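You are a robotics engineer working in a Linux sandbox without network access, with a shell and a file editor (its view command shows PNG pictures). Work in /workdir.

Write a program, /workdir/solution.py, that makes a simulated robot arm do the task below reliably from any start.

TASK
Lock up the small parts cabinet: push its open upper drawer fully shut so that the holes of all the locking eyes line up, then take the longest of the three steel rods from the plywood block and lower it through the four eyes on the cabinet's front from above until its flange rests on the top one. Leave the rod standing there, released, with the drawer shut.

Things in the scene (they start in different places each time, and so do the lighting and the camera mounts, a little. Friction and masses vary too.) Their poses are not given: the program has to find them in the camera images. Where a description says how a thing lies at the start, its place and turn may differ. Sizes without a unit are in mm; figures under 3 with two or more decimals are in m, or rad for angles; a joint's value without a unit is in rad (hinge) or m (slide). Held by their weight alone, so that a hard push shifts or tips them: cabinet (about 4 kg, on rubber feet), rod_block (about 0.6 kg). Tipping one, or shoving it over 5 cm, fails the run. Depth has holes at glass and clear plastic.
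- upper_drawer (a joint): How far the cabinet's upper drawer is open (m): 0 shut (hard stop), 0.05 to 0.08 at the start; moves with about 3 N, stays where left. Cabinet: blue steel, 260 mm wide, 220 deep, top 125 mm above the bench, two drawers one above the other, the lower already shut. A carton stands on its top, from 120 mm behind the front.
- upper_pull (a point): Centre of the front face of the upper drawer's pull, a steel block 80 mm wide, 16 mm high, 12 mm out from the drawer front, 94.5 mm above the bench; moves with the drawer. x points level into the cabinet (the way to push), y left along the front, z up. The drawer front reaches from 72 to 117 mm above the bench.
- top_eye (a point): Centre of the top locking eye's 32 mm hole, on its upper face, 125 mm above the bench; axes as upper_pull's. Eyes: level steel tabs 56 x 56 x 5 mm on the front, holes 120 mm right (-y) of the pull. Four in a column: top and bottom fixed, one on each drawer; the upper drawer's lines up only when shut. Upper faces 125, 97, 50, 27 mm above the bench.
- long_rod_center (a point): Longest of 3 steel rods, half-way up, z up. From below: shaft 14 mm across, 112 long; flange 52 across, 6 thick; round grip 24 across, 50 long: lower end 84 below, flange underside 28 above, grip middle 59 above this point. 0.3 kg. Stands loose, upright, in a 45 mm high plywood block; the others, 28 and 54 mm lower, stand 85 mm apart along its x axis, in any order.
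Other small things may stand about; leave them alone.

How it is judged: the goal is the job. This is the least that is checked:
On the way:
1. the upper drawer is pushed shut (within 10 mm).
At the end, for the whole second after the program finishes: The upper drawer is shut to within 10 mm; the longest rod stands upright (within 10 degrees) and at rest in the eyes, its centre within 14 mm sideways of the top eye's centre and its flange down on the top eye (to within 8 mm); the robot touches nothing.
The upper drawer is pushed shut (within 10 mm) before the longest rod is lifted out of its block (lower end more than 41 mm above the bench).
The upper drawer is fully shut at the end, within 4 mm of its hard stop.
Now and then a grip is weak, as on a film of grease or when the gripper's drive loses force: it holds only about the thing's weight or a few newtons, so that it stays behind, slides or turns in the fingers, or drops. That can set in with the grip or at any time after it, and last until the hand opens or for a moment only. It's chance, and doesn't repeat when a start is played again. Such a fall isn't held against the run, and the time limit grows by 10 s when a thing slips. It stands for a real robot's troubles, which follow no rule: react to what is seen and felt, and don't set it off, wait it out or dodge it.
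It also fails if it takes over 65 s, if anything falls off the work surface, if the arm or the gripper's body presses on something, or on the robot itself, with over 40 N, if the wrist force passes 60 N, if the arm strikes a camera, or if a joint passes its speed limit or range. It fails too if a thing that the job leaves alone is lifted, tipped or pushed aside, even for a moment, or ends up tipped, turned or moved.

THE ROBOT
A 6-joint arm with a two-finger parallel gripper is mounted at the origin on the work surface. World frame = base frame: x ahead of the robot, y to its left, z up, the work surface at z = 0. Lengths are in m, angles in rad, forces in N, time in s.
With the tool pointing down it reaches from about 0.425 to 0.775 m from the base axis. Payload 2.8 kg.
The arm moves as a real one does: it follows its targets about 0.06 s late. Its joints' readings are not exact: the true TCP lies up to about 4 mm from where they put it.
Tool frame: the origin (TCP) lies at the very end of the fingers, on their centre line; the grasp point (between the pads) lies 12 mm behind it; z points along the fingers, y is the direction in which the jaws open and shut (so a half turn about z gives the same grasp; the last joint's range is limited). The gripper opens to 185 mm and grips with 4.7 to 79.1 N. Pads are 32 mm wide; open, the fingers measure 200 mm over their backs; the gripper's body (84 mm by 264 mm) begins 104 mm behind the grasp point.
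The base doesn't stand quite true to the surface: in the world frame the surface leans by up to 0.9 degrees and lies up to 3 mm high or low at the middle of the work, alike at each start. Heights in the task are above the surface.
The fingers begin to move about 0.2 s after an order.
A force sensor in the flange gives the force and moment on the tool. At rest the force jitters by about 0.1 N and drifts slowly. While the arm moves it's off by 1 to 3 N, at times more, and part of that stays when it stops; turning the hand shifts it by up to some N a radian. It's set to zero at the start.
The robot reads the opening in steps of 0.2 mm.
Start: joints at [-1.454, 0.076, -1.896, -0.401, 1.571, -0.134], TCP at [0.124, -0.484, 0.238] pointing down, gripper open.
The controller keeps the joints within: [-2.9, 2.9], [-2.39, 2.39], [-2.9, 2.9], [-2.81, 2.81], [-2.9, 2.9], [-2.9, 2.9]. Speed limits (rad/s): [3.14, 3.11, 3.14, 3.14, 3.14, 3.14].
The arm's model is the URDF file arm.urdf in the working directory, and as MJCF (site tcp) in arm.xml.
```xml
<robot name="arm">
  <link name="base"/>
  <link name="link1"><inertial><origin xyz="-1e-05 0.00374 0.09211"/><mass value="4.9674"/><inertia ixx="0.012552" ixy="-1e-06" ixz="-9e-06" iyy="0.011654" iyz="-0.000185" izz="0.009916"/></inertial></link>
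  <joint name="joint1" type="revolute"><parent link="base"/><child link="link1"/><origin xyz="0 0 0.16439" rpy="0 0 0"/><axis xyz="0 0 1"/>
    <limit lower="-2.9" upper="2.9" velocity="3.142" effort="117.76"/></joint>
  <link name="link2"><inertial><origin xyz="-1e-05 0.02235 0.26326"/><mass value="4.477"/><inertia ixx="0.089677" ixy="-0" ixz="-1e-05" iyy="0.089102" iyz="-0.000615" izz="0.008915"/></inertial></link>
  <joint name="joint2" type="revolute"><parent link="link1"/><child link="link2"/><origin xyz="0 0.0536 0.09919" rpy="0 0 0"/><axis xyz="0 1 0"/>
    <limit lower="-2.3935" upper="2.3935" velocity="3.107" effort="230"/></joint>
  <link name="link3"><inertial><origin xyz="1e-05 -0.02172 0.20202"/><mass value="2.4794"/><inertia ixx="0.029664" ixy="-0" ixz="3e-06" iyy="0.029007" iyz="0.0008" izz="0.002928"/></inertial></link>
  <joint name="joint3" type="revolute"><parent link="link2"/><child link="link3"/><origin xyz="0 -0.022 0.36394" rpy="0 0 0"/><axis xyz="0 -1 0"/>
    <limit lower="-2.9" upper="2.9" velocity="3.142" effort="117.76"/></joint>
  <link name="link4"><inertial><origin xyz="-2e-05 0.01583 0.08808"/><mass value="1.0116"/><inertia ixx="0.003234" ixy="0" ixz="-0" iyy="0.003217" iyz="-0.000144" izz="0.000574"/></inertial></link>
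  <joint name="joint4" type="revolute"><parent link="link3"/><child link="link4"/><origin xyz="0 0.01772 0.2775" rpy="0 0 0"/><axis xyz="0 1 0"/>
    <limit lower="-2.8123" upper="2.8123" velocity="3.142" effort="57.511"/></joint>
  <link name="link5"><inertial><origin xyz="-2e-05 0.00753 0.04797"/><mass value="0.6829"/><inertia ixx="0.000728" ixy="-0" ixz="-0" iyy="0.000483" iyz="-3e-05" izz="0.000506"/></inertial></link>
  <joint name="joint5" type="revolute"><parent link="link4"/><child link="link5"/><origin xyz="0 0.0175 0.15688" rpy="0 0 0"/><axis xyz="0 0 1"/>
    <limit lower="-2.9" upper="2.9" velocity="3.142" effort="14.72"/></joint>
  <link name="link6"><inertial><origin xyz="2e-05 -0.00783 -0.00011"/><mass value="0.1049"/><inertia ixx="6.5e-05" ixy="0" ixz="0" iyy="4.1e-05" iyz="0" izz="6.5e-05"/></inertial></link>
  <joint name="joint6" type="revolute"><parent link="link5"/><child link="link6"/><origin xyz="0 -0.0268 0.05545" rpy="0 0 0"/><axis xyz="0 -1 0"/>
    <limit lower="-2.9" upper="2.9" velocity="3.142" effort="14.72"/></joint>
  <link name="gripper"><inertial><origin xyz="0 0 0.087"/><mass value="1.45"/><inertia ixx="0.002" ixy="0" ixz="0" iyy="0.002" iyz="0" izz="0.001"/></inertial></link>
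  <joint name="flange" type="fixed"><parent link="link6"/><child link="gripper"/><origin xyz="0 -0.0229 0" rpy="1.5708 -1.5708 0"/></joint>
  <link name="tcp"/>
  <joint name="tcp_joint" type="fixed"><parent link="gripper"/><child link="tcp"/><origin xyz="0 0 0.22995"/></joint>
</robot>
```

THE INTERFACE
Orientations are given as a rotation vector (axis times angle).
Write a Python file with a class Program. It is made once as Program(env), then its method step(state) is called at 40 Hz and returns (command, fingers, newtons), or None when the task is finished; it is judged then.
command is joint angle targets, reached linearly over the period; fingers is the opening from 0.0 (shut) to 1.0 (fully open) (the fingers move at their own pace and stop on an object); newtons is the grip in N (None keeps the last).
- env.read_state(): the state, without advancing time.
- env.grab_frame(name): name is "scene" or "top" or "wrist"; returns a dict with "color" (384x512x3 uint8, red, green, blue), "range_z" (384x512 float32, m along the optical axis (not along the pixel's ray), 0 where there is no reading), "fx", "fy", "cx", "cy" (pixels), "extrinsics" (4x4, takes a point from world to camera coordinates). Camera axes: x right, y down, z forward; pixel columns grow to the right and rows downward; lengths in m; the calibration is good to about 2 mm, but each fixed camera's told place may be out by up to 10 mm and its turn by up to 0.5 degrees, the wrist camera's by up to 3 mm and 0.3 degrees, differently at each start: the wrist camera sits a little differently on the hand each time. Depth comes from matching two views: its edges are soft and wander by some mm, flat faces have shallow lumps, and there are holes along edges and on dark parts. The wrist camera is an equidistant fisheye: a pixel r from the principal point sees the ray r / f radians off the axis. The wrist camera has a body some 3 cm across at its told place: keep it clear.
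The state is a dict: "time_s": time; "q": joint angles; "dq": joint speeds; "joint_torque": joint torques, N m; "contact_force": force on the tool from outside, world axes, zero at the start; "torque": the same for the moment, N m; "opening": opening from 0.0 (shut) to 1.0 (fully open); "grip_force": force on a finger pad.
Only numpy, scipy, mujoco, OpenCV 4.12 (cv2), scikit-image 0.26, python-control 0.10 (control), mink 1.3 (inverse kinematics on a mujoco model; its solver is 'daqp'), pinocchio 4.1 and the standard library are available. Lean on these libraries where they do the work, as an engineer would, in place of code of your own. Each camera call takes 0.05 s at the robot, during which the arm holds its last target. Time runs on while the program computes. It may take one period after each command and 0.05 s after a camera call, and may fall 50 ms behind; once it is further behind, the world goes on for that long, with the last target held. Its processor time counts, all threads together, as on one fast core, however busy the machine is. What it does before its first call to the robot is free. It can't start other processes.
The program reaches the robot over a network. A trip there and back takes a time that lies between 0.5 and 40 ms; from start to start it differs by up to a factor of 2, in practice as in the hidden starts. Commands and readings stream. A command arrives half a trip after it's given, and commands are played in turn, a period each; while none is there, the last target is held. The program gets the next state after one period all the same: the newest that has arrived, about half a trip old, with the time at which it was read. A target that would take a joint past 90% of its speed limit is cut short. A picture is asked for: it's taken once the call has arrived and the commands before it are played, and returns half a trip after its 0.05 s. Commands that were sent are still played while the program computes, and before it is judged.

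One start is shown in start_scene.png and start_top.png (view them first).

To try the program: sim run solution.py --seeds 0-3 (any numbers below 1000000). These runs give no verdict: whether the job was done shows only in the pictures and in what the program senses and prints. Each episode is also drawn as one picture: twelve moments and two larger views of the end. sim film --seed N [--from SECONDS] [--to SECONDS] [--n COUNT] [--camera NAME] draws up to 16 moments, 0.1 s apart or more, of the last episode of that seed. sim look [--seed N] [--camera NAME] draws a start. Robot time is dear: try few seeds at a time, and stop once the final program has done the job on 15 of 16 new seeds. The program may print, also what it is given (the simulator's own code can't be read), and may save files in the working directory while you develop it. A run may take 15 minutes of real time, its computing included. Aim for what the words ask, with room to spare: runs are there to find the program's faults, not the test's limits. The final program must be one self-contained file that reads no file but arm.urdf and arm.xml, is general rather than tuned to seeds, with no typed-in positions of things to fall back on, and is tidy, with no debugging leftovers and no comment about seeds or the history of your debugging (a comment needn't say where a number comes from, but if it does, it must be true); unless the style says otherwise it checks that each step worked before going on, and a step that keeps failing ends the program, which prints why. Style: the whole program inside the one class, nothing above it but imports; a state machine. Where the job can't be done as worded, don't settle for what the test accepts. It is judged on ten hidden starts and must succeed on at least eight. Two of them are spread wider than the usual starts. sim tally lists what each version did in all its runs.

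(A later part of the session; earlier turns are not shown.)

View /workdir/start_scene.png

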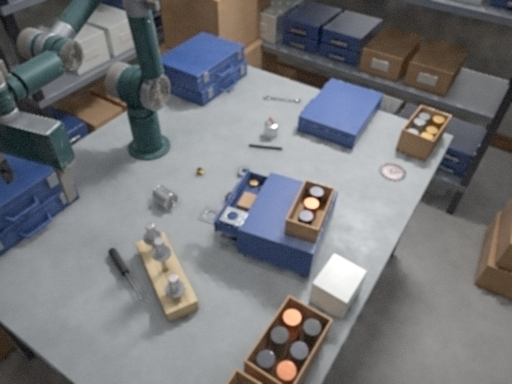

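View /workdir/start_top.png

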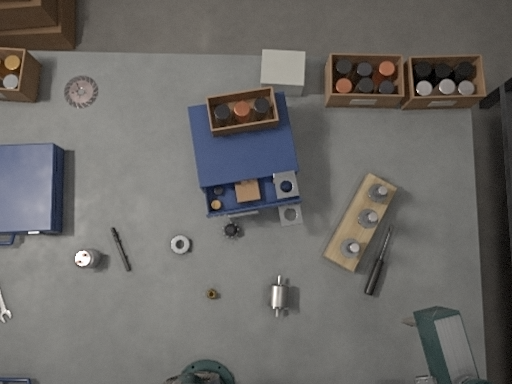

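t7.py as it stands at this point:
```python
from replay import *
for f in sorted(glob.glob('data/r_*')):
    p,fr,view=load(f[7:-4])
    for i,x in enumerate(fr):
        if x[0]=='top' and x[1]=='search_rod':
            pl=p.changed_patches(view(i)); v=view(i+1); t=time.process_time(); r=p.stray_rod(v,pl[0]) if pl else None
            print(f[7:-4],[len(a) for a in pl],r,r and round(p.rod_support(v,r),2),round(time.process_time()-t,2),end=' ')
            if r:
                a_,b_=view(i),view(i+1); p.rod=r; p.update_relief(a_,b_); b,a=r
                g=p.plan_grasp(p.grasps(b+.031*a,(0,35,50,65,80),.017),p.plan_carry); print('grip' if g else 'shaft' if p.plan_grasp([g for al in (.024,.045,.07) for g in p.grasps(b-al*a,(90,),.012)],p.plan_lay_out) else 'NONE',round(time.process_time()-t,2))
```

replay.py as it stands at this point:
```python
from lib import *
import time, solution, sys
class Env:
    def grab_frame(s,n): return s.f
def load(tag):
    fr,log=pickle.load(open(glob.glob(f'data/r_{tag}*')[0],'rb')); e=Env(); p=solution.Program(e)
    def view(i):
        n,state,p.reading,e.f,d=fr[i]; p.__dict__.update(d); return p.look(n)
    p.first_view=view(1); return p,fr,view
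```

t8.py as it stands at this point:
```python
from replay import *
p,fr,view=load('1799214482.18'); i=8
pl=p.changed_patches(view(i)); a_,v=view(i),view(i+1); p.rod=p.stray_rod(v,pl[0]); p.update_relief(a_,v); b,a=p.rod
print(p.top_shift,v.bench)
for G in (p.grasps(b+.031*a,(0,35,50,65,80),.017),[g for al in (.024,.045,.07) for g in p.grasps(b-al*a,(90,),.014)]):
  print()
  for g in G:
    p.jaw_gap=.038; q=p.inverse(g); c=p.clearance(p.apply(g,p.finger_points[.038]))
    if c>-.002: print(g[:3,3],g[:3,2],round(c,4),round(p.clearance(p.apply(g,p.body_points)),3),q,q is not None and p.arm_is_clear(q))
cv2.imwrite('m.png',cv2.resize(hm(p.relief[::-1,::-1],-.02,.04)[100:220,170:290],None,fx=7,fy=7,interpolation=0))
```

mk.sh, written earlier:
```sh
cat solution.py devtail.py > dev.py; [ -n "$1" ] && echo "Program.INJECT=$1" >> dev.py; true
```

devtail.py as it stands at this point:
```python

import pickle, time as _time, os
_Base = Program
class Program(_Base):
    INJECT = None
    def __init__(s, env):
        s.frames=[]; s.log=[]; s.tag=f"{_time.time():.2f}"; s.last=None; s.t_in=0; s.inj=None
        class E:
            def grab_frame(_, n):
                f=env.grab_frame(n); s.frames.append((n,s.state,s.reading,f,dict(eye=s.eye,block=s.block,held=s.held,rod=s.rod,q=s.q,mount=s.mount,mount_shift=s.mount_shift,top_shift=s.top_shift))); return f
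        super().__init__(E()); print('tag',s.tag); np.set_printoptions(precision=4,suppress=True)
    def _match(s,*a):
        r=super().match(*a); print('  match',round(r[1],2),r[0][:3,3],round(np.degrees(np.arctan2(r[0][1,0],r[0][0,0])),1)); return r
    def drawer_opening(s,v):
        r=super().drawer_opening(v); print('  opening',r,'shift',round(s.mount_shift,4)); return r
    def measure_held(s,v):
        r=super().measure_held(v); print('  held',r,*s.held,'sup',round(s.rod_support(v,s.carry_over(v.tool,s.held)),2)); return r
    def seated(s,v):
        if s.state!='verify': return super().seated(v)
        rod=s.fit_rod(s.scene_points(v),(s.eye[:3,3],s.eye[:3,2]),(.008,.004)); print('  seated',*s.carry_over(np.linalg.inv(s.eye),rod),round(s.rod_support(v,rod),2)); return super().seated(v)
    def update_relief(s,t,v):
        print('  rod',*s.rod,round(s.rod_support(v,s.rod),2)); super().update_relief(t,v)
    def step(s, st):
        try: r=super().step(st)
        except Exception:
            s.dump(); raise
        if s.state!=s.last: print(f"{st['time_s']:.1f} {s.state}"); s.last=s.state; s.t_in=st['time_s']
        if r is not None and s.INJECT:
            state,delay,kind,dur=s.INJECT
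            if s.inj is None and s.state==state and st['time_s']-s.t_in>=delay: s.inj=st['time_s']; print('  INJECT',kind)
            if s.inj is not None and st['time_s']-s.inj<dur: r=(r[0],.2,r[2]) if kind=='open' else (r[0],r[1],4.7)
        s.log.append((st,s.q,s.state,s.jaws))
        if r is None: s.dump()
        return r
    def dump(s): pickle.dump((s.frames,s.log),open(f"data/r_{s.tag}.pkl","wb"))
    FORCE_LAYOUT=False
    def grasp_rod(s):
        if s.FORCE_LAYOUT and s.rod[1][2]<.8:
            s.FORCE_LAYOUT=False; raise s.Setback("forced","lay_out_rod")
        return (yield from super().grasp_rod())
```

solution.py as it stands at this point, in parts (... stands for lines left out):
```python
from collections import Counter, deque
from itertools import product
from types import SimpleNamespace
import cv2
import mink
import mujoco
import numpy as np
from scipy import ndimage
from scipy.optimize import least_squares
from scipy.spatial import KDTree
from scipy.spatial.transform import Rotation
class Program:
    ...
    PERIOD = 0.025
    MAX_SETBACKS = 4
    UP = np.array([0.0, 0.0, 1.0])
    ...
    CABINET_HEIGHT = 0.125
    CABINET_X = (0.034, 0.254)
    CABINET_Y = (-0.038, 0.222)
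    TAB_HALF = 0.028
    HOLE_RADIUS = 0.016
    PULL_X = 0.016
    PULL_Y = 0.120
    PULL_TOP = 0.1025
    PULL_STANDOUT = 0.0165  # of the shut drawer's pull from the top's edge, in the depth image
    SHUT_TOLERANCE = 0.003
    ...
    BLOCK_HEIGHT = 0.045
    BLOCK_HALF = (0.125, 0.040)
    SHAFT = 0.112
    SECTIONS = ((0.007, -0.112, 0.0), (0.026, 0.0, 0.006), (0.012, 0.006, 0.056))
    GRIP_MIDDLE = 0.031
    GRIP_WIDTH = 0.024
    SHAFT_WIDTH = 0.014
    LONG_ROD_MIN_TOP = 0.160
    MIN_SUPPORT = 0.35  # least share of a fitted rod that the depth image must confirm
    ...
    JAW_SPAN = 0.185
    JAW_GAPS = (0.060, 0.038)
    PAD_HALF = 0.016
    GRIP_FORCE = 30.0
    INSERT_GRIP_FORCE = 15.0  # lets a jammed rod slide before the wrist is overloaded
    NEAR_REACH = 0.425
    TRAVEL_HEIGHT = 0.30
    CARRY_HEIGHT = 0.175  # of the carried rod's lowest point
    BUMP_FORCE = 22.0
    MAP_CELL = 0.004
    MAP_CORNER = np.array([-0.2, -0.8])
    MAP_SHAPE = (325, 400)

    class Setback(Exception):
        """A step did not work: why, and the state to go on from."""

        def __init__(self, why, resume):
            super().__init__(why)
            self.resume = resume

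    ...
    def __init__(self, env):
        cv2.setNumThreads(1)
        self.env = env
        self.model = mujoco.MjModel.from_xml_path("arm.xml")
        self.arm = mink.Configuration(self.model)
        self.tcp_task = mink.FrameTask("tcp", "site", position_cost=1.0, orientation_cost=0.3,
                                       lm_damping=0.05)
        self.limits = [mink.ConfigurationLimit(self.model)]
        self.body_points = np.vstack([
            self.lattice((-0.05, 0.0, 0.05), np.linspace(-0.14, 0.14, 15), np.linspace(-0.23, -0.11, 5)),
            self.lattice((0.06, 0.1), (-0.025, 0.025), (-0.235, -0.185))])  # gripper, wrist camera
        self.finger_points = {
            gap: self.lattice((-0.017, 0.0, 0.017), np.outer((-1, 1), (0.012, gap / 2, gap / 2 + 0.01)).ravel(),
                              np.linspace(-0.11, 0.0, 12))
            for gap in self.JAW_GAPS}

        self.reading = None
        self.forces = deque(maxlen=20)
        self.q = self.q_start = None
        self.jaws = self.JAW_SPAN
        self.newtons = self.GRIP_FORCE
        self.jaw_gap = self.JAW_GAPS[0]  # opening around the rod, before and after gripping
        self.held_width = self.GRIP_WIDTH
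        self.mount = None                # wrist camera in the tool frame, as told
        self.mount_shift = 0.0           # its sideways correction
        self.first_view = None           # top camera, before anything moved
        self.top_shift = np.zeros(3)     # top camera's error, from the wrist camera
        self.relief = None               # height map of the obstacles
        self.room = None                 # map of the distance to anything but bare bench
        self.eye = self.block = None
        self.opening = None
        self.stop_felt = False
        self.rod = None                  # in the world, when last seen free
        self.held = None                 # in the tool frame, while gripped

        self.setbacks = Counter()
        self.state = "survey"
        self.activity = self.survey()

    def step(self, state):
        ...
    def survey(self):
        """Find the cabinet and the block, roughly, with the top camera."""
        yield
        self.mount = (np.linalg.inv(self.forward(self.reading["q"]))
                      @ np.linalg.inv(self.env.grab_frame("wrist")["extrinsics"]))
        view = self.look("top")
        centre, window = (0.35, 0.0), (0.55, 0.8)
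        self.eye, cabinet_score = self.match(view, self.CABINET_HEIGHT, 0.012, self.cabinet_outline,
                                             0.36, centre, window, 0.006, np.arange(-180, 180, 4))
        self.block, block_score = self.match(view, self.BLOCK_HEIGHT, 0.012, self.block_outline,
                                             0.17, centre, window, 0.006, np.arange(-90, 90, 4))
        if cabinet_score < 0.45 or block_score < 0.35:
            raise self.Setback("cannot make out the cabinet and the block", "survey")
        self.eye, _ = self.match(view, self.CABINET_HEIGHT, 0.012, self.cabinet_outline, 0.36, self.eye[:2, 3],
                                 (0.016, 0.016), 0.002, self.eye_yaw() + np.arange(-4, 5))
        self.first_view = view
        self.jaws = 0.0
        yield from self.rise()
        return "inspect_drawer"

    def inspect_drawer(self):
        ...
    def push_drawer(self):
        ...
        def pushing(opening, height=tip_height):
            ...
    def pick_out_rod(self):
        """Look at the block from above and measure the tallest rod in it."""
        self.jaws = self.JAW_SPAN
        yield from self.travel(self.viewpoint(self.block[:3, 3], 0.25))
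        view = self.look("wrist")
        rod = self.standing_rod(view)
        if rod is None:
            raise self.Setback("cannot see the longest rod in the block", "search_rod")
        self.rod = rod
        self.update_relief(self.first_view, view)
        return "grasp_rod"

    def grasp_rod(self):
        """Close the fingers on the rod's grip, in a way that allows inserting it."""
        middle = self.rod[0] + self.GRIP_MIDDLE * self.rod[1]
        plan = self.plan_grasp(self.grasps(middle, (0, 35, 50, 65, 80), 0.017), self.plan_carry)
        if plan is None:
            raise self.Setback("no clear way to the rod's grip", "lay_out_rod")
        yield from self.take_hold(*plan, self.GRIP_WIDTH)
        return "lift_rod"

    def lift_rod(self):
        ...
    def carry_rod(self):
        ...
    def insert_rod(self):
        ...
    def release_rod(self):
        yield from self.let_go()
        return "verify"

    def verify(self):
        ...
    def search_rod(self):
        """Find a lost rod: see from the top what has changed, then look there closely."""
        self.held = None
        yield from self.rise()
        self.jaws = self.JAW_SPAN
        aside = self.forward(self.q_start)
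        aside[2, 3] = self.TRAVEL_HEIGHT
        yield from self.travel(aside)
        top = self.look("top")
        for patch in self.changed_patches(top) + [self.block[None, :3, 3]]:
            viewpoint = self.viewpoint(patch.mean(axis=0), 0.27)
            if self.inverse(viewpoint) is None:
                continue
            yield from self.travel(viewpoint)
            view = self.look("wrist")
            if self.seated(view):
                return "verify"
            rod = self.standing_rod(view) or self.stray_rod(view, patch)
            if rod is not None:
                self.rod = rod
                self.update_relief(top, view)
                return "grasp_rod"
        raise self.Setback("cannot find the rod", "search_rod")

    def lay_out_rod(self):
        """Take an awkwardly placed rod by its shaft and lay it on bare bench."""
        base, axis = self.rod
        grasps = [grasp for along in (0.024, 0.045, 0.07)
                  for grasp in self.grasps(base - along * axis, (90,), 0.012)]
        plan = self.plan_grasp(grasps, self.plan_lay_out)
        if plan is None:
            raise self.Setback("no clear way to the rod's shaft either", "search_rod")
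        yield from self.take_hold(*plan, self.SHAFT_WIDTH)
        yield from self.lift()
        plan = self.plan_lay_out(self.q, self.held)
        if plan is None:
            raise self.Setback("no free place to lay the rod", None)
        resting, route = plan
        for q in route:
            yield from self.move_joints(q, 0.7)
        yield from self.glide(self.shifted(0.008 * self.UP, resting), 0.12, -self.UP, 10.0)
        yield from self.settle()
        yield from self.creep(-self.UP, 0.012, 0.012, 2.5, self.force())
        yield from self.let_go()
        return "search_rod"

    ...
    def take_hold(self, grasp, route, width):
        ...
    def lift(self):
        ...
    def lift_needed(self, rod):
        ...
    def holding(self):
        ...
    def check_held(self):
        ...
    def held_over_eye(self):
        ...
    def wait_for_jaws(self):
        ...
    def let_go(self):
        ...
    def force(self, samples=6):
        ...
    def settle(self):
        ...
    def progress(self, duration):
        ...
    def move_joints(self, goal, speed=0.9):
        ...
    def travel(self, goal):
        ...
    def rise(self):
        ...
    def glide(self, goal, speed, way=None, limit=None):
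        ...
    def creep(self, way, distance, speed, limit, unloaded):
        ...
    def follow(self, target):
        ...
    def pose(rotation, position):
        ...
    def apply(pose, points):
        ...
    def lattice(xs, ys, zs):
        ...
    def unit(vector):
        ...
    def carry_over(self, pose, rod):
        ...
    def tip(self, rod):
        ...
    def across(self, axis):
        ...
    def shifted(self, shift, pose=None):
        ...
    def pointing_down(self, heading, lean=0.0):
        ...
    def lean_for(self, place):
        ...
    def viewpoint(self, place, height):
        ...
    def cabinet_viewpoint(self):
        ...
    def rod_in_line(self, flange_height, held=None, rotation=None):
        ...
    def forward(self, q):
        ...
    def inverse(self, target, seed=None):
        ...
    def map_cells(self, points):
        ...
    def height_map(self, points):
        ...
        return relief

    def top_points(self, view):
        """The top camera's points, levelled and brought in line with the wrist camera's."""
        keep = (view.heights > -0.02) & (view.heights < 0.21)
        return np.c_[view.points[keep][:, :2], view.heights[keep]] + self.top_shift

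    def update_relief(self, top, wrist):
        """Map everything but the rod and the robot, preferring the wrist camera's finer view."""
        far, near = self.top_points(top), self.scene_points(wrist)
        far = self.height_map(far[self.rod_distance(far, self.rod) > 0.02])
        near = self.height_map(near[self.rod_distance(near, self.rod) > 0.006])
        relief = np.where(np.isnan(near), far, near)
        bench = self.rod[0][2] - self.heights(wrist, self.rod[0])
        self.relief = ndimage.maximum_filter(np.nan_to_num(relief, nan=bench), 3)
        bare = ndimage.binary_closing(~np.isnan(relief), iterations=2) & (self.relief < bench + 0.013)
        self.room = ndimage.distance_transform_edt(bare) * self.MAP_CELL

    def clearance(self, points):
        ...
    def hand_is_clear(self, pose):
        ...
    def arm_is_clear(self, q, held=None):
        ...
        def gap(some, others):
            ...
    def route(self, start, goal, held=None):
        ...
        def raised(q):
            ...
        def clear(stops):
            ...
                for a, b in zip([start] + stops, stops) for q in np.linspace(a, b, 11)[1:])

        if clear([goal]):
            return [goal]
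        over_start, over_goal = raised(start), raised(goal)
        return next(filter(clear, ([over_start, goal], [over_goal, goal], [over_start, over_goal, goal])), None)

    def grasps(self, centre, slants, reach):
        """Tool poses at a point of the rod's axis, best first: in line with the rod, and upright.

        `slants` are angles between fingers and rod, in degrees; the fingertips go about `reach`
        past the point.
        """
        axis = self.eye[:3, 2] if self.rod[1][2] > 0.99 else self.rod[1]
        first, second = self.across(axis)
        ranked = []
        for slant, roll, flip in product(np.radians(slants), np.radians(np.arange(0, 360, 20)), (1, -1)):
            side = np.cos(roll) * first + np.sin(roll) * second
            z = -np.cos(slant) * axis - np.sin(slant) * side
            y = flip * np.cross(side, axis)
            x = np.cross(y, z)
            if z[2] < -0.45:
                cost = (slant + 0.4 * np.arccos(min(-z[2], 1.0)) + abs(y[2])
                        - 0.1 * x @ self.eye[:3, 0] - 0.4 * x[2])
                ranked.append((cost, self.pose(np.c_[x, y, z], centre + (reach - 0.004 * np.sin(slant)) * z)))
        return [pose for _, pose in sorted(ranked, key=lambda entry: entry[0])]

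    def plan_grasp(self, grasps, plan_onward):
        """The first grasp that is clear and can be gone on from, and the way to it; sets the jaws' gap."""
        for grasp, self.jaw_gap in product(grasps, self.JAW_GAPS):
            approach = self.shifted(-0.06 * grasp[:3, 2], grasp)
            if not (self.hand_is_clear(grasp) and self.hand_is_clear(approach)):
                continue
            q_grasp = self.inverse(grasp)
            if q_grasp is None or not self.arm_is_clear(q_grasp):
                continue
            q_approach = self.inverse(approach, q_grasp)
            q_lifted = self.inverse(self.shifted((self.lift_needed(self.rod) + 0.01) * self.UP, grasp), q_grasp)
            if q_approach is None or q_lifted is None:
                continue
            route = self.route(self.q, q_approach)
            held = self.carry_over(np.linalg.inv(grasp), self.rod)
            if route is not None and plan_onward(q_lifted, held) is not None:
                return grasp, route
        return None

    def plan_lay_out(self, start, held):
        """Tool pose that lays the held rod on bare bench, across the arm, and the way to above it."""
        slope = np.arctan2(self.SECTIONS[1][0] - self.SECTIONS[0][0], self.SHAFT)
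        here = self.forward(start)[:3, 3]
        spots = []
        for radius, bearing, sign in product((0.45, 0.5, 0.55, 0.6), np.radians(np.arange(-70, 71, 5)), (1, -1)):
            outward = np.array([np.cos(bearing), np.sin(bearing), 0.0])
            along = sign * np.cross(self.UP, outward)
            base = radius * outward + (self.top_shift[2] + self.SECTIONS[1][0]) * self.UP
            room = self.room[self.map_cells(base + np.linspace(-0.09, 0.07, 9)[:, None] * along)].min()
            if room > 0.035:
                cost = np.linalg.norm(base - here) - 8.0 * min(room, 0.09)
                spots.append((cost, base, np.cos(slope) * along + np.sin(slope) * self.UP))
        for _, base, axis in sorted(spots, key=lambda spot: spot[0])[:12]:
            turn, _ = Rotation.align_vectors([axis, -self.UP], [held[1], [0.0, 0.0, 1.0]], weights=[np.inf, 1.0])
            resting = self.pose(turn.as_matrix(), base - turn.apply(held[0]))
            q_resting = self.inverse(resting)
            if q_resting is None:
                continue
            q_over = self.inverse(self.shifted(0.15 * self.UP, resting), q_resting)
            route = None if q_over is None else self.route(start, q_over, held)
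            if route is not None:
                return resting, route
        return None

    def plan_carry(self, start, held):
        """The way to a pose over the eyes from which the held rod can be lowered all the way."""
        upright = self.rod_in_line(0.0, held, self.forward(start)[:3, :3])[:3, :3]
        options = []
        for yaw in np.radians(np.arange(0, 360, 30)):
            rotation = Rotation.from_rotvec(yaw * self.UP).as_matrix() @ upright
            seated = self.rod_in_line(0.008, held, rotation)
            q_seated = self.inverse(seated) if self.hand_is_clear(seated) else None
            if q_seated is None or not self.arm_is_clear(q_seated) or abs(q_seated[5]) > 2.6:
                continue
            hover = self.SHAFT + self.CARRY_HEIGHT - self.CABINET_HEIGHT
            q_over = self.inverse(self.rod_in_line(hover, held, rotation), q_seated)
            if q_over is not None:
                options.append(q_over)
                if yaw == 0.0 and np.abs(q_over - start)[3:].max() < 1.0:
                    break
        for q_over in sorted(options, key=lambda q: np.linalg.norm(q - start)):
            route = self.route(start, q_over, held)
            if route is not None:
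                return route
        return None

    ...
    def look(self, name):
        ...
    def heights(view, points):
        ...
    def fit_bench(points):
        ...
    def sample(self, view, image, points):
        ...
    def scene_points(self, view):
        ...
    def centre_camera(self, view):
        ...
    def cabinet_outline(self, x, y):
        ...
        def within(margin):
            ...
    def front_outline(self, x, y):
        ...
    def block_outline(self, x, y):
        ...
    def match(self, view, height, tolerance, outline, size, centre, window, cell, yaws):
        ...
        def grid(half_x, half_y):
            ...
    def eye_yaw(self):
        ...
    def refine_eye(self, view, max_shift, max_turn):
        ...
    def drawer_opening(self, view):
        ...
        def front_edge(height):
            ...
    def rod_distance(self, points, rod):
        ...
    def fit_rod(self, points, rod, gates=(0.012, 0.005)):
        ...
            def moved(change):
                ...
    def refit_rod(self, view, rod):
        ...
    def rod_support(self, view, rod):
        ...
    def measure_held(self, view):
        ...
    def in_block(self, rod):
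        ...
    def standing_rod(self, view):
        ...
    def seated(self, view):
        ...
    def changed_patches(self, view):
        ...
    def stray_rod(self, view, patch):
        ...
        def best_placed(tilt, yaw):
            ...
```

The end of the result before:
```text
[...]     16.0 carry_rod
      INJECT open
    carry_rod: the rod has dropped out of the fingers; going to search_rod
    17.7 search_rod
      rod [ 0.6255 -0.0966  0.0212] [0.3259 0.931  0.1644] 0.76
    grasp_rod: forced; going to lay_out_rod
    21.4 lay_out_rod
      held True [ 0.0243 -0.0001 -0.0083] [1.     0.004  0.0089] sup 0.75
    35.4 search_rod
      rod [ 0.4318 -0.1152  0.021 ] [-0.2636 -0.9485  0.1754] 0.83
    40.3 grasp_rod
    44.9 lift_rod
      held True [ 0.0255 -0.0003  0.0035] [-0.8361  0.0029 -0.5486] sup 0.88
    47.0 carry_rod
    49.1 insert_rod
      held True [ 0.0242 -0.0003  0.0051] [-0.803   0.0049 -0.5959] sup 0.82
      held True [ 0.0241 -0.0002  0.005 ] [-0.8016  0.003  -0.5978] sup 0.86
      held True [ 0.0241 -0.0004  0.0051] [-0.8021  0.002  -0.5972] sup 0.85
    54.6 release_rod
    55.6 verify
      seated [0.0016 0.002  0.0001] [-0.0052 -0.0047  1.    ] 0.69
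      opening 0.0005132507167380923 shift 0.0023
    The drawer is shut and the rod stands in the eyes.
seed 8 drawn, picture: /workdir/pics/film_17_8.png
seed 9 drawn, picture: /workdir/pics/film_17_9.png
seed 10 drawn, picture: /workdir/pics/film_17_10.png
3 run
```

```bash
cd /workdir; python - <<'E'
s=open('solution.py').read()
def rep(a,b):
    global s
    assert s.count(a)==1,(s.count(a),a); s=s.replace(a,b)
rep('''        middle = self.rod[0] + self.GRIP_MIDDLE * self.rod[1]
        plan = self.plan_grasp(self.grasps(middle, (0, 35, 50, 65, 80), 0.017), self.plan_carry)
''','''        plan = self.plan_grasp(self.grip_grasps(self.rod, (0, 35, 50, 65, 80)), self.plan_carry)
''')
rep('''        base, axis = self.rod
        grasps = [grasp for along in (0.024, 0.045, 0.07)
                  for grasp in self.grasps(base - along * axis, (90,), 0.012)]
''','''        grasps = [grasp for along in (-0.024, -0.045, -0.07) for grasp in self.grasps(self.rod, along, (90,), 0.012)]
''')
rep('''        yield from self.let_go()
        return "search_rod"
''','''        laid = self.carry_over(resting, self.held)
        yield from self.let_go()
        yield from self.rise()
        self.jaws = self.JAW_SPAN
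        yield from self.travel(self.viewpoint(laid[0], 0.27))
        view = self.look("wrist")
        rod = self.refit_rod(view, laid)
        if rod is None:
            raise self.Setback("the rod is not where it was laid", "search_rod")
        self.rod = rod
        self.update_relief(view)
        return "grasp_rod"
''')
rep("self.update_relief(self.first_view, view)","self.update_relief(view)")
rep("self.update_relief(top, view)","self.update_relief(view)")
rep('''        top = self.look("top")
        for patch in self.changed_patches(top)''','''        self.top_view = self.look("top")
        for patch in self.changed_patches(self.top_view)''')
rep("def update_relief(self, top, wrist)","def update_relief(self, wrist)")
rep("self.top_points(top)","self.top_points(self.top_view)")
rep("        self.first_view = view\n","        self.first_view = self.top_view = view\n")
rep("        self.top_shift = np.zeros(3) ","        self.top_view = None             # top camera, latest\n        self.top_shift = np.zeros(3) ")
rep("def grasps(self, centre, slants, reach):","def grasps(self, rod, along, slants, reach):")
rep("Tool poses at a point of the rod's axis,","Tool poses at a point `along` the rod's axis,")
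rep("        axis = self.eye[:3, 2] if self.rod[1][2] > 0.99 else self.rod[1]\n","        centre = rod[0] + along * rod[1]\n        axis = self.eye[:3, 2] if rod[1][2] > 0.99 else rod[1]\n")
rep("    def plan_grasp(",'''    def grip_grasps(self, rod, slants):
        return self.grasps(rod, self.GRIP_MIDDLE, slants, 0.017)

    def reach_clear(self, pose):
        """Joint angles for a tool pose at which the robot touches nothing, or None."""
        q = self.inverse(pose) if self.hand_is_clear(pose) else None
        return q if q is not None and self.arm_is_clear(q) else None

    def plan_grasp(''')
rep('''            if not (self.hand_is_clear(grasp) and self.hand_is_clear(approach)):
                continue
            q_grasp = self.inverse(grasp)
            if q_grasp is None or not self.arm_is_clear(q_grasp):
                continue
''','''            q_grasp = self.reach_clear(grasp) if self.hand_is_clear(approach) else None
            if q_grasp is None:
                continue
''')
rep('''            seated = self.rod_in_line(0.008, held, rotation)
            q_seated = self.inverse(seated) if self.hand_is_clear(seated) else None
            if q_seated is None or not self.arm_is_clear(q_seated) or abs(q_seated[5]) > 2.6:
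''','''            q_seated = self.reach_clear(self.rod_in_line(0.008, held, rotation))
            if q_seated is None or abs(q_seated[5]) > 2.6:
''')
rep("        here = self.forward(start)[:3, 3]\n","        here, heading = self.carry_over(self.forward(start), held)\n")
rep("- 8.0 * min(room, 0.09)","- 0.1 * along @ heading - 6.0 * min(room, 0.08)")
rep('''key=lambda spot: spot[0])[:12]:
''','''key=lambda spot: spot[0])[:40]:
            regrasps = self.grip_grasps((base + 0.003 * self.UP, axis), (35, 50))[:6]
            if sum(self.reach_clear(grasp) is not None for grasp in regrasps) < 3:
                continue
''')
rep("yield from self.move_joints(q, 0.7)","yield from self.move_joints(q, 0.8)")
open('solution.py','w').write(s)
t=open('t7.py').read()
t=t[:t.index("                a_,b_")]+'''                p.top_view=view(i); b_=view(i+1); p.rod=r; p.update_relief(b_)
                g=p.plan_grasp(p.grip_grasps(r,(0,35,50,65,80)),p.plan_carry); print('grip' if g else '-',end=' ')
                t=time.process_time(); g=p.plan_grasp([g for al in (-.024,-.045,-.07) for g in p.grasps(r,al,(90,),.012)],p.plan_lay_out)
                print(g and p.plan_lay_out(p.inverse(p.shifted(.17*p.UP,g[0])),p.carry_over(np.linalg.inv(g[0]),r))[0][:3,3],round(time.process_time()-t,2))
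                break
'''
open('t7.py','w').write(t)
E
sed -i 's/def update_relief(s,t,v)/def update_relief(s,v)/; s/update_relief(t,v)/update_relief(v)/' devtail.py
export OMP_NUM_THREADS=1 OPENBLAS_NUM_THREADS=1; python t7.py
```

```text
1799214252.36 [391] (array([0.1346, 0.3308, 0.0209]), array([0.5281, 0.834 , 0.16  ])) 0.76 0.62 grip None 0.02
1799214252.37 [503] (array([ 0.3866, -0.1077,  0.0212]), array([-0.0932,  0.9651, -0.2448])) 0.61 0.74 - [ 0.1329 -0.4305  0.0088] 0.17
1799214252.45 [236] (array([ 0.5199, -0.0228,  0.1227]), array([-0.0055, -0.0489,  0.9988])) 0.43 0.72 grip None 0.01
1799214482.18 [317] (array([ 0.4727, -0.1097,  0.0198]), array([-0.5428, -0.8215,  0.1747])) 0.8 0.68 - [ 0.1329 -0.4305  0.0088] 0.29
1799214563.23 [378] (array([ 0.6374, -0.0538,  0.0214]), array([-0.2715, -0.9467,  0.1736])) 0.83 0.71 grip [ 0.5    -0.0213  0.0097] 0.09
1799214563.26 [347] (array([ 0.5315, -0.0671,  0.0269]), array([0.7581, 0.6328, 0.1578])) 0.7 0.61 grip None 0.02
1799214563.74 [356] (array([ 0.4886, -0.2831,  0.0277]), array([0.8792, 0.4489, 0.1595])) 0.75 0.65 grip None 0.02
1799214810.50 [352] (array([ 0.5624, -0.062 ,  0.0228]), array([0.7004, 0.6969, 0.154 ])) 0.78 0.61 - [0.4775 0.15   0.012 ] 0.13
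1799214810.58 [329] (array([ 0.6255, -0.0966,  0.0212]), array([0.3259, 0.931 , 0.1644])) 0.76 0.58 - [ 0.45   -0.0223  0.0099] 0.14
1799214810.62 [359] (array([ 0.5572, -0.0524,  0.0232]), array([0.6155, 0.7715, 0.1609])) 0.7 0.67 grip [0.15   0.4775 0.0121] 0.15
```

```bash
cd /workdir; python - <<'E'
s=open('solution.py').read()
def rep(a,b):
    global s
    assert s.count(a)==1,(s.count(a),a); s=s.replace(a,b)
rep('''        self.relief = ndimage.maximum_filter(np.nan_to_num(relief, nan=bench), 3)
''','''        unseen = ndimage.distance_transform_edt(np.isnan(relief)) * self.MAP_CELL > 0.04
        self.relief = ndimage.maximum_filter(np.where(unseen, self.UNSEEN_HEIGHT, np.nan_to_num(relief, nan=bench)), 3)
''')
rep("    MAP_SHAPE = (325, 400)\n","    MAP_SHAPE = (325, 400)\n    UNSEEN_HEIGHT = 0.16  # assumed where no camera has seen the bench\n")
rep("np.arange(-70, 71, 5)","np.arange(-60, 61, 5)")
open('solution.py','w').write(s)
E
cat > t8.py <<'E'
from replay import *
ims=[]
for tag in('1799214563.26','1799214563.74','1799214252.36'):
  p,fr,view=load(tag); i=[k for k,f in enumerate(fr) if f[0]=='top'][1]
  pl=p.changed_patches(view(i)); p.top_view,v=view(i),view(i+1); p.rod=p.stray_rod(v,pl[0]); p.update_relief(v); b,a=p.rod; print(tag)
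  for g in [g for al in (-.024,-.045,-.07) for g in p.grasps(p.rod,al,(90,),.012)[:2]]:
    p.jaw_gap=.038; q=p.inverse(g); c=p.clearance(p.apply(g,p.finger_points[.038]))
    print(g[:3,3],g[:3,2],round(c,4),round(p.clearance(p.apply(g,p.body_points)),3),q,q is not None and p.arm_is_clear(q))
  (r,),(c,)=p.map_cells(b[None]); ims.append(cv2.resize(hm(p.relief[r-40:r+40,c-40:c+40][::-1,::-1],-.02,.04),None,fx=7,fy=7,interpolation=0))
cv2.imwrite('m.png',np.hstack(ims))
E
python t8.py
```

View /workdir/m.png

```text
1799214563.26
[ 0.5143 -0.0815  0.0152] [ 0.1212  0.1011 -0.9875] 0.007 -0.006 [-0.3606  0.6745 -2.2885 -1.4707  1.7086 -1.0507] False
[ 0.5143 -0.0815  0.0152] [ 0.1212  0.1011 -0.9875] 0.007 -0.006 [-0.3606  0.6745 -2.2885 -1.4707  1.7086  2.0909] False
[ 0.4984 -0.0947  0.0119] [ 0.1212  0.1011 -0.9875] 0.0041 -0.004 [-0.3984  0.6754 -2.334  -1.5119  1.7115 -1.0888] False
[ 0.4984 -0.0947  0.0119] [ 0.1212  0.1011 -0.9875] 0.0041 -0.004 [-0.3984  0.6754 -2.334  -1.5119  1.7115  2.0528] False
[ 0.4795 -0.1106  0.008 ] [ 0.1212  0.1011 -0.9875] -0.0002 -0.041 [-0.4457  0.6794 -2.3851 -1.5602  1.7148 -1.1365] False
[ 0.4795 -0.1106  0.008 ] [ 0.1212  0.1011 -0.9875] -0.0002 -0.041 [-0.4457  0.6794 -2.3851 -1.5602  1.7148  2.0051] False
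1799214563.74
[ 0.4687 -0.2933  0.0159] [ 0.142   0.0725 -0.9872] 0.0075 -0.008 [-0.7573  0.6871 -2.1461 -1.3164  1.7217 -1.2253] False
[ 0.4687 -0.2933  0.0159] [ 0.142   0.0725 -0.9872] 0.0075 -0.008 [-0.7573  0.6871 -2.1461 -1.3164  1.7217  1.9163] False
[ 0.4502 -0.3027  0.0126] [ 0.142   0.0725 -0.9872] 0.0037 -0.021 [-0.795   0.6851 -2.1804 -1.343   1.7236 -1.2633] False
[ 0.4502 -0.3027  0.0126] [ 0.142   0.0725 -0.9872] 0.0037 -0.021 [-0.795   0.6851 -2.1804 -1.343   1.7236  1.8783] False
[ 0.4282 -0.3139  0.0086] [ 0.142   0.0725 -0.9872] 0.0002 -0.008 [-0.8412  0.6846 -2.2176 -1.3726  1.7256 -1.31  ] False
[ 0.4282 -0.3139  0.0086] [ 0.142   0.0725 -0.9872] 0.0002 -0.008 [-0.8412  0.6846 -2.2176 -1.3725  1.7256  1.8316] False
1799214252.36
[0.1226 0.3119 0.0091] [ 0.0856  0.1352 -0.9871] 0.0079 -0.038 None False
[0.1226 0.3119 0.0091] [ 0.0856  0.1352 -0.9871] 0.0079 -0.038 None False
[0.1115 0.2944 0.0058] [ 0.0856  0.1352 -0.9871] 0.0045 -0.033 None False
[0.1115 0.2944 0.0058] [ 0.0856  0.1352 -0.9871] 0.0045 -0.033 None False
[0.0983 0.2735 0.0018] [ 0.0856  0.1352 -0.9871] 0.0004 -0.037 None False
[0.0983 0.2735 0.0018] [ 0.0856  0.1352 -0.9871] 0.0004 -0.037 None False
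```

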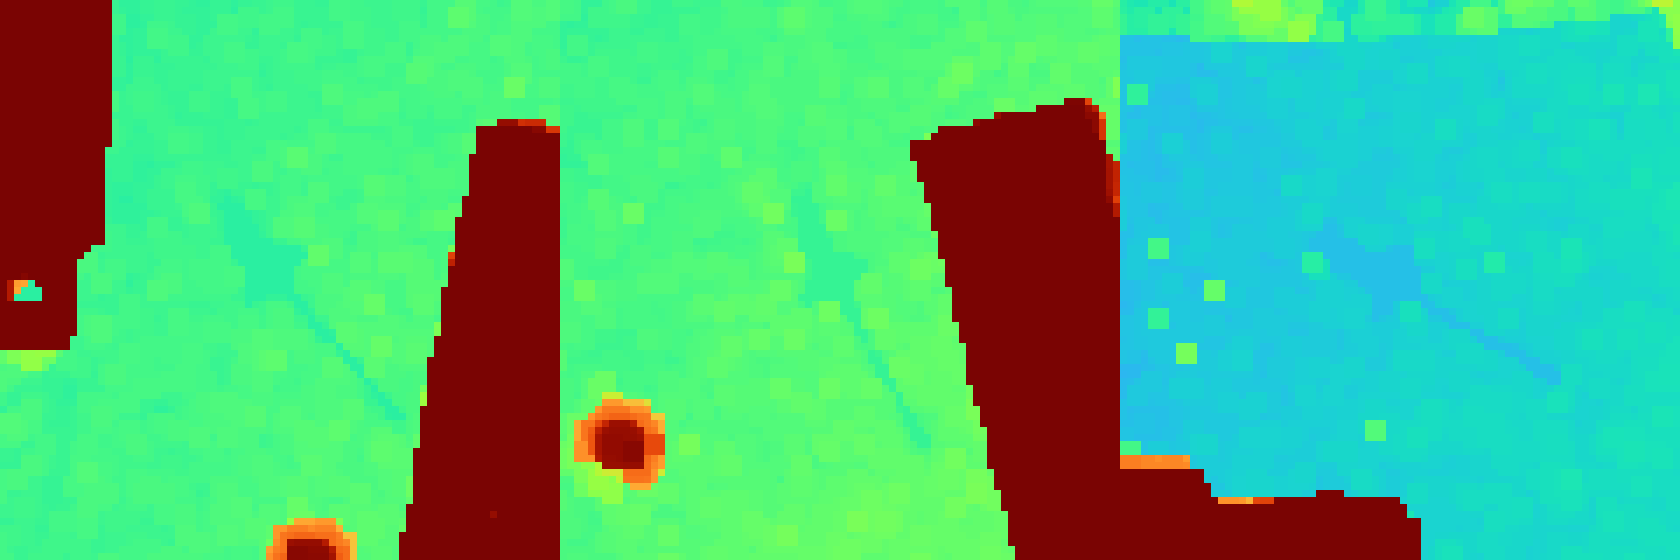

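```bash
cd /workdir; python - <<'E'
s=open('solution.py').read()
def rep(a,b):
    global s
    assert s.count(a)==1,(s.count(a),a); s=s.replace(a,b)
rep("np.radians(np.arange(0, 360, 20)), (1, -1)","np.radians(np.arange(0, 360, 10)), (1, -1)")
rep("(35, 50))[:6]","(35, 50))[:10]")
rep("in regrasps) < 3","in regrasps) < 4")
rep("self.lattice((-0.05, 0.0, 0.05), np.linspace(-0.14, 0.14, 15), np.linspace(-0.23, -0.11, 5))","self.lattice(np.linspace(-0.047, 0.047, 5), np.linspace(-0.137, 0.137, 15),\n                         np.linspace(-0.23, -0.113, 6))")
open('solution.py','w').write(s)
E
export OMP_NUM_THREADS=1 OPENBLAS_NUM_THREADS=1; python t7.py | sed 's/(array.*)) //'
sh mk.sh "('lift_rod',0.0,'open',0.45)"; sim run dev.py --seeds 11;  sh mk.sh "('lift_rod',1.3,'open',0.3)"; sim run dev.py --seeds 12; sh mk.sh "('insert_rod',2.2,'open',0.3)"; sim run dev.py --seeds 13; sh mk.sh "('carry_rod',0.45,'open',0.4); Program.FORCE_LAYOUT=True"; sim run dev.py --seeds 8
```

```text
1799214252.36 [391] 0.76 0.64 grip None 0.03
1799214252.37 [503] 0.61 0.8 - [0.45   0.0223 0.0088] 0.27
1799214252.45 [236] 0.43 0.85 grip None 0.01
1799214482.18 [317] 0.8 0.7 - None 1.99
1799214563.23 [378] 0.83 0.67 grip [ 0.5    -0.0213  0.0097] 0.13
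1799214563.26 [347] 0.7 0.62 grip None 0.04
1799214563.74 [356] 0.75 0.64 grip None 0.03
1799214810.50 [352] 0.78 0.58 grip [0.4775 0.15   0.012 ] 0.19
1799214810.58 [329] 0.76 0.63 - [ 0.45   -0.0223  0.0099] 0.22
1799214810.62 [359] 0.7 0.68 grip None 0.85
seed 11: ran (33.76 s, 0.67 s of it while the program computed)
  peaks (forces smoothed over 0.04 s; joint_speed as a share of its limit): {'wrist_N': 16.56, 'joint_speed': 0.53}
  printed:
    tag 1799215020.37
    0.0 survey
    0.8 inspect_drawer
      opening 0.05459917146143166 shift -0.0007
    2.4 push_drawer
    8.0 inspect_drawer
      opening 0.00022266988293763446 shift -0.0007
    8.9 pick_out_rod
      rod [ 0.4191 -0.4159  0.1179] [0.0127 0.0121 0.9998] 0.8
    10.5 grasp_rod
    13.8 lift_rod
      INJECT open
    lift_rod: the rod has dropped out of the fingers; going to search_rod
    14.1 search_rod
      rod [ 0.4176 -0.4139  0.1176] [0.0006 0.005  1.    ] 0.82
    17.5 grasp_rod
    20.8 lift_rod
      held True [0.0016 0.0007 0.0143] [-0.043  -0.0044 -0.9991] sup 0.77
    22.8 carry_rod
    24.5 insert_rod
      held True [0.0011 0.0002 0.0142] [-0.0257 -0.0043 -0.9997] sup 0.78
      held True [ 0.0009 -0.0001  0.0142] [-0.0235  0.0045 -0.9997] sup 0.75
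    29.7 release_rod
    30.7 verify
      seated [ 0.0045 -0.001  -0.0003] [ 0.0049 -0.0125  0.9999] 0.88
      opening -0.0007184383404353761 shift -0.0007
    The drawer is shut and the rod stands in the eyes.
seed 11 drawn, picture: /workdir/pics/film_18_11.png
1 run
seed 12: ran (35.28 s, 0.79 s of it while the program computed)
  peaks (forces smoothed over 0.04 s; joint_speed as a share of its limit): {'wrist_N': 18.51, 'joint_speed': 0.53}
  printed:
    tag 1799215091.05
    0.0 survey
    0.8 inspect_drawer
      opening 0.06046729515170875 shift 0.0008
    2.8 push_drawer
    8.2 inspect_drawer
      opening 0.000901199251848242 shift 0.0008
    9.0 pick_out_rod
      rod [ 0.5313 -0.3159  0.1212] [0.0144 0.0001 0.9999] 0.81
    10.7 grasp_rod
    14.0 lift_rod
      held True [ 0.0017 -0.0008  0.0142] [-0.0349  0.0076 -0.9994] sup 0.75
      INJECT open
    lift_rod: the rod has dropped out of the fingers; going to search_rod
    15.6 search_rod
      rod [ 0.5317 -0.317   0.1212] [0.0215 0.0034 0.9998] 0.79
    18.9 grasp_rod
    22.2 lift_rod
      held True [ 0.0021 -0.0019  0.0141] [-0.044   0.0159 -0.9989] sup 0.75
    24.2 carry_rod
    25.9 insert_rod
      held True [-0.     -0.0007  0.0139] [ 0.0001  0.0051 -1.    ] sup 0.72
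      held True [ 0.0001 -0.0002  0.0138] [-0.0033 -0.0059 -1.    ] sup 0.75
    31.2 release_rod
    32.2 verify
      seated [ 0.0025 -0.0008 -0.0001] [ 0.0044 -0.004   1.    ] 0.9
      opening 5.799517754036254e-05 shift 0.0008
    The drawer is shut and the rod stands in the eyes.
seed 12 drawn, picture: /workdir/pics/film_19_12.png
1 run
seed 13: ran (26.52 s, 0.64 s of it while the program computed)
  peaks (forces smoothed over 0.04 s; joint_speed as a share of its limit): {'wrist_N': 14.77, 'joint_speed': 0.54}
  printed:
    tag 1799215166.44
    0.0 survey
    0.8 inspect_drawer
      opening 0.05267532367834156 shift -0.0013
    2.7 push_drawer
    7.7 inspect_drawer
      opening 0.001134196068773699 shift -0.0013
    8.5 pick_out_rod
      rod [ 0.4951 -0.3384  0.1202] [-0.0615  0.0124  0.998 ] 0.91
    10.1 grasp_rod
    13.4 lift_rod
      held True [ 0.0021 -0.0002  0.0137] [-0.0261  0.0085 -0.9996] sup 0.74
    15.3 carry_rod
    17.1 insert_rod
      held True [0.0014 0.0006 0.0135] [ 0.0024 -0.0043 -1.    ] sup 0.75
      held True [0.0011 0.0007 0.0134] [ 0.0088 -0.0092 -0.9999] sup 0.73
      INJECT open
    insert_rod: the rod has dropped out of the fingers; going to search_rod
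    19.6 search_rod
    23.7 verify
      seated [ 0.0041  0.0025 -0.0002] [ 0.0068 -0.01    0.9999] 0.81
      opening 0.0005664656518346162 shift -0.0013
    The drawer is shut and the rod stands in the eyes.
seed 13 drawn, picture: /workdir/pics/film_20_13.png
1 run
seed 8: ran (53.18 s, 1.26 s of it while the program computed)
  peaks (forces smoothed over 0.04 s; joint_speed as a share of its limit): {'wrist_N': 18.36, 'joint_speed': 0.53}
  printed:
    tag 1799215225.96
    0.0 survey
    0.8 inspect_drawer
      opening 0.07693493837842826 shift 0.0013
    2.7 push_drawer
    8.5 inspect_drawer
      opening 0.0006352782515221672 shift 0.0013
    9.3 pick_out_rod
      rod [ 0.4017 -0.2014  0.1166] [0.0209 0.0097 0.9997] 0.73
    10.8 grasp_rod
    14.1 lift_rod
      held True [0.0017 0.001  0.0136] [-0.0339 -0.0197 -0.9992] sup 0.75
    16.0 carry_rod
      INJECT open
    carry_rod: the rod has dropped out of the fingers; going to search_rod
    17.6 search_rod
      rod [ 0.6065 -0.0806  0.0241] [0.9646 0.206  0.1645] 0.76
    grasp_rod: forced; going to lay_out_rod
    21.3 lay_out_rod
      held True [ 0.0249 -0.0001 -0.0088] [1.     0.0013 0.0065] sup 0.74
      rod [ 0.4588 -0.3862  0.0257] [0.6352 0.7564 0.1561] 0.79
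    33.6 grasp_rod
    39.1 lift_rod
      held True [0.0237 0.     0.0057] [-0.7618 -0.0032 -0.6478] sup 0.97
    41.1 carry_rod
    43.4 insert_rod
      held True [0.0238 0.     0.0055] [-0.7625 -0.0005 -0.647 ] sup 0.91
      held True [ 0.0239 -0.0001  0.0056] [-0.7646  0.0006 -0.6446] sup 0.9
    48.5 release_rod
    49.5 verify
      seated [0.0018 0.0002 0.0001] [ 0.0053 -0.0056  1.    ] 0.77
      opening 0.0004881937308991585 shift 0.0013
    The drawer is shut and the rod stands in the eyes.
seed 8 drawn, picture: /workdir/pics/film_21_8.png
1 run
```

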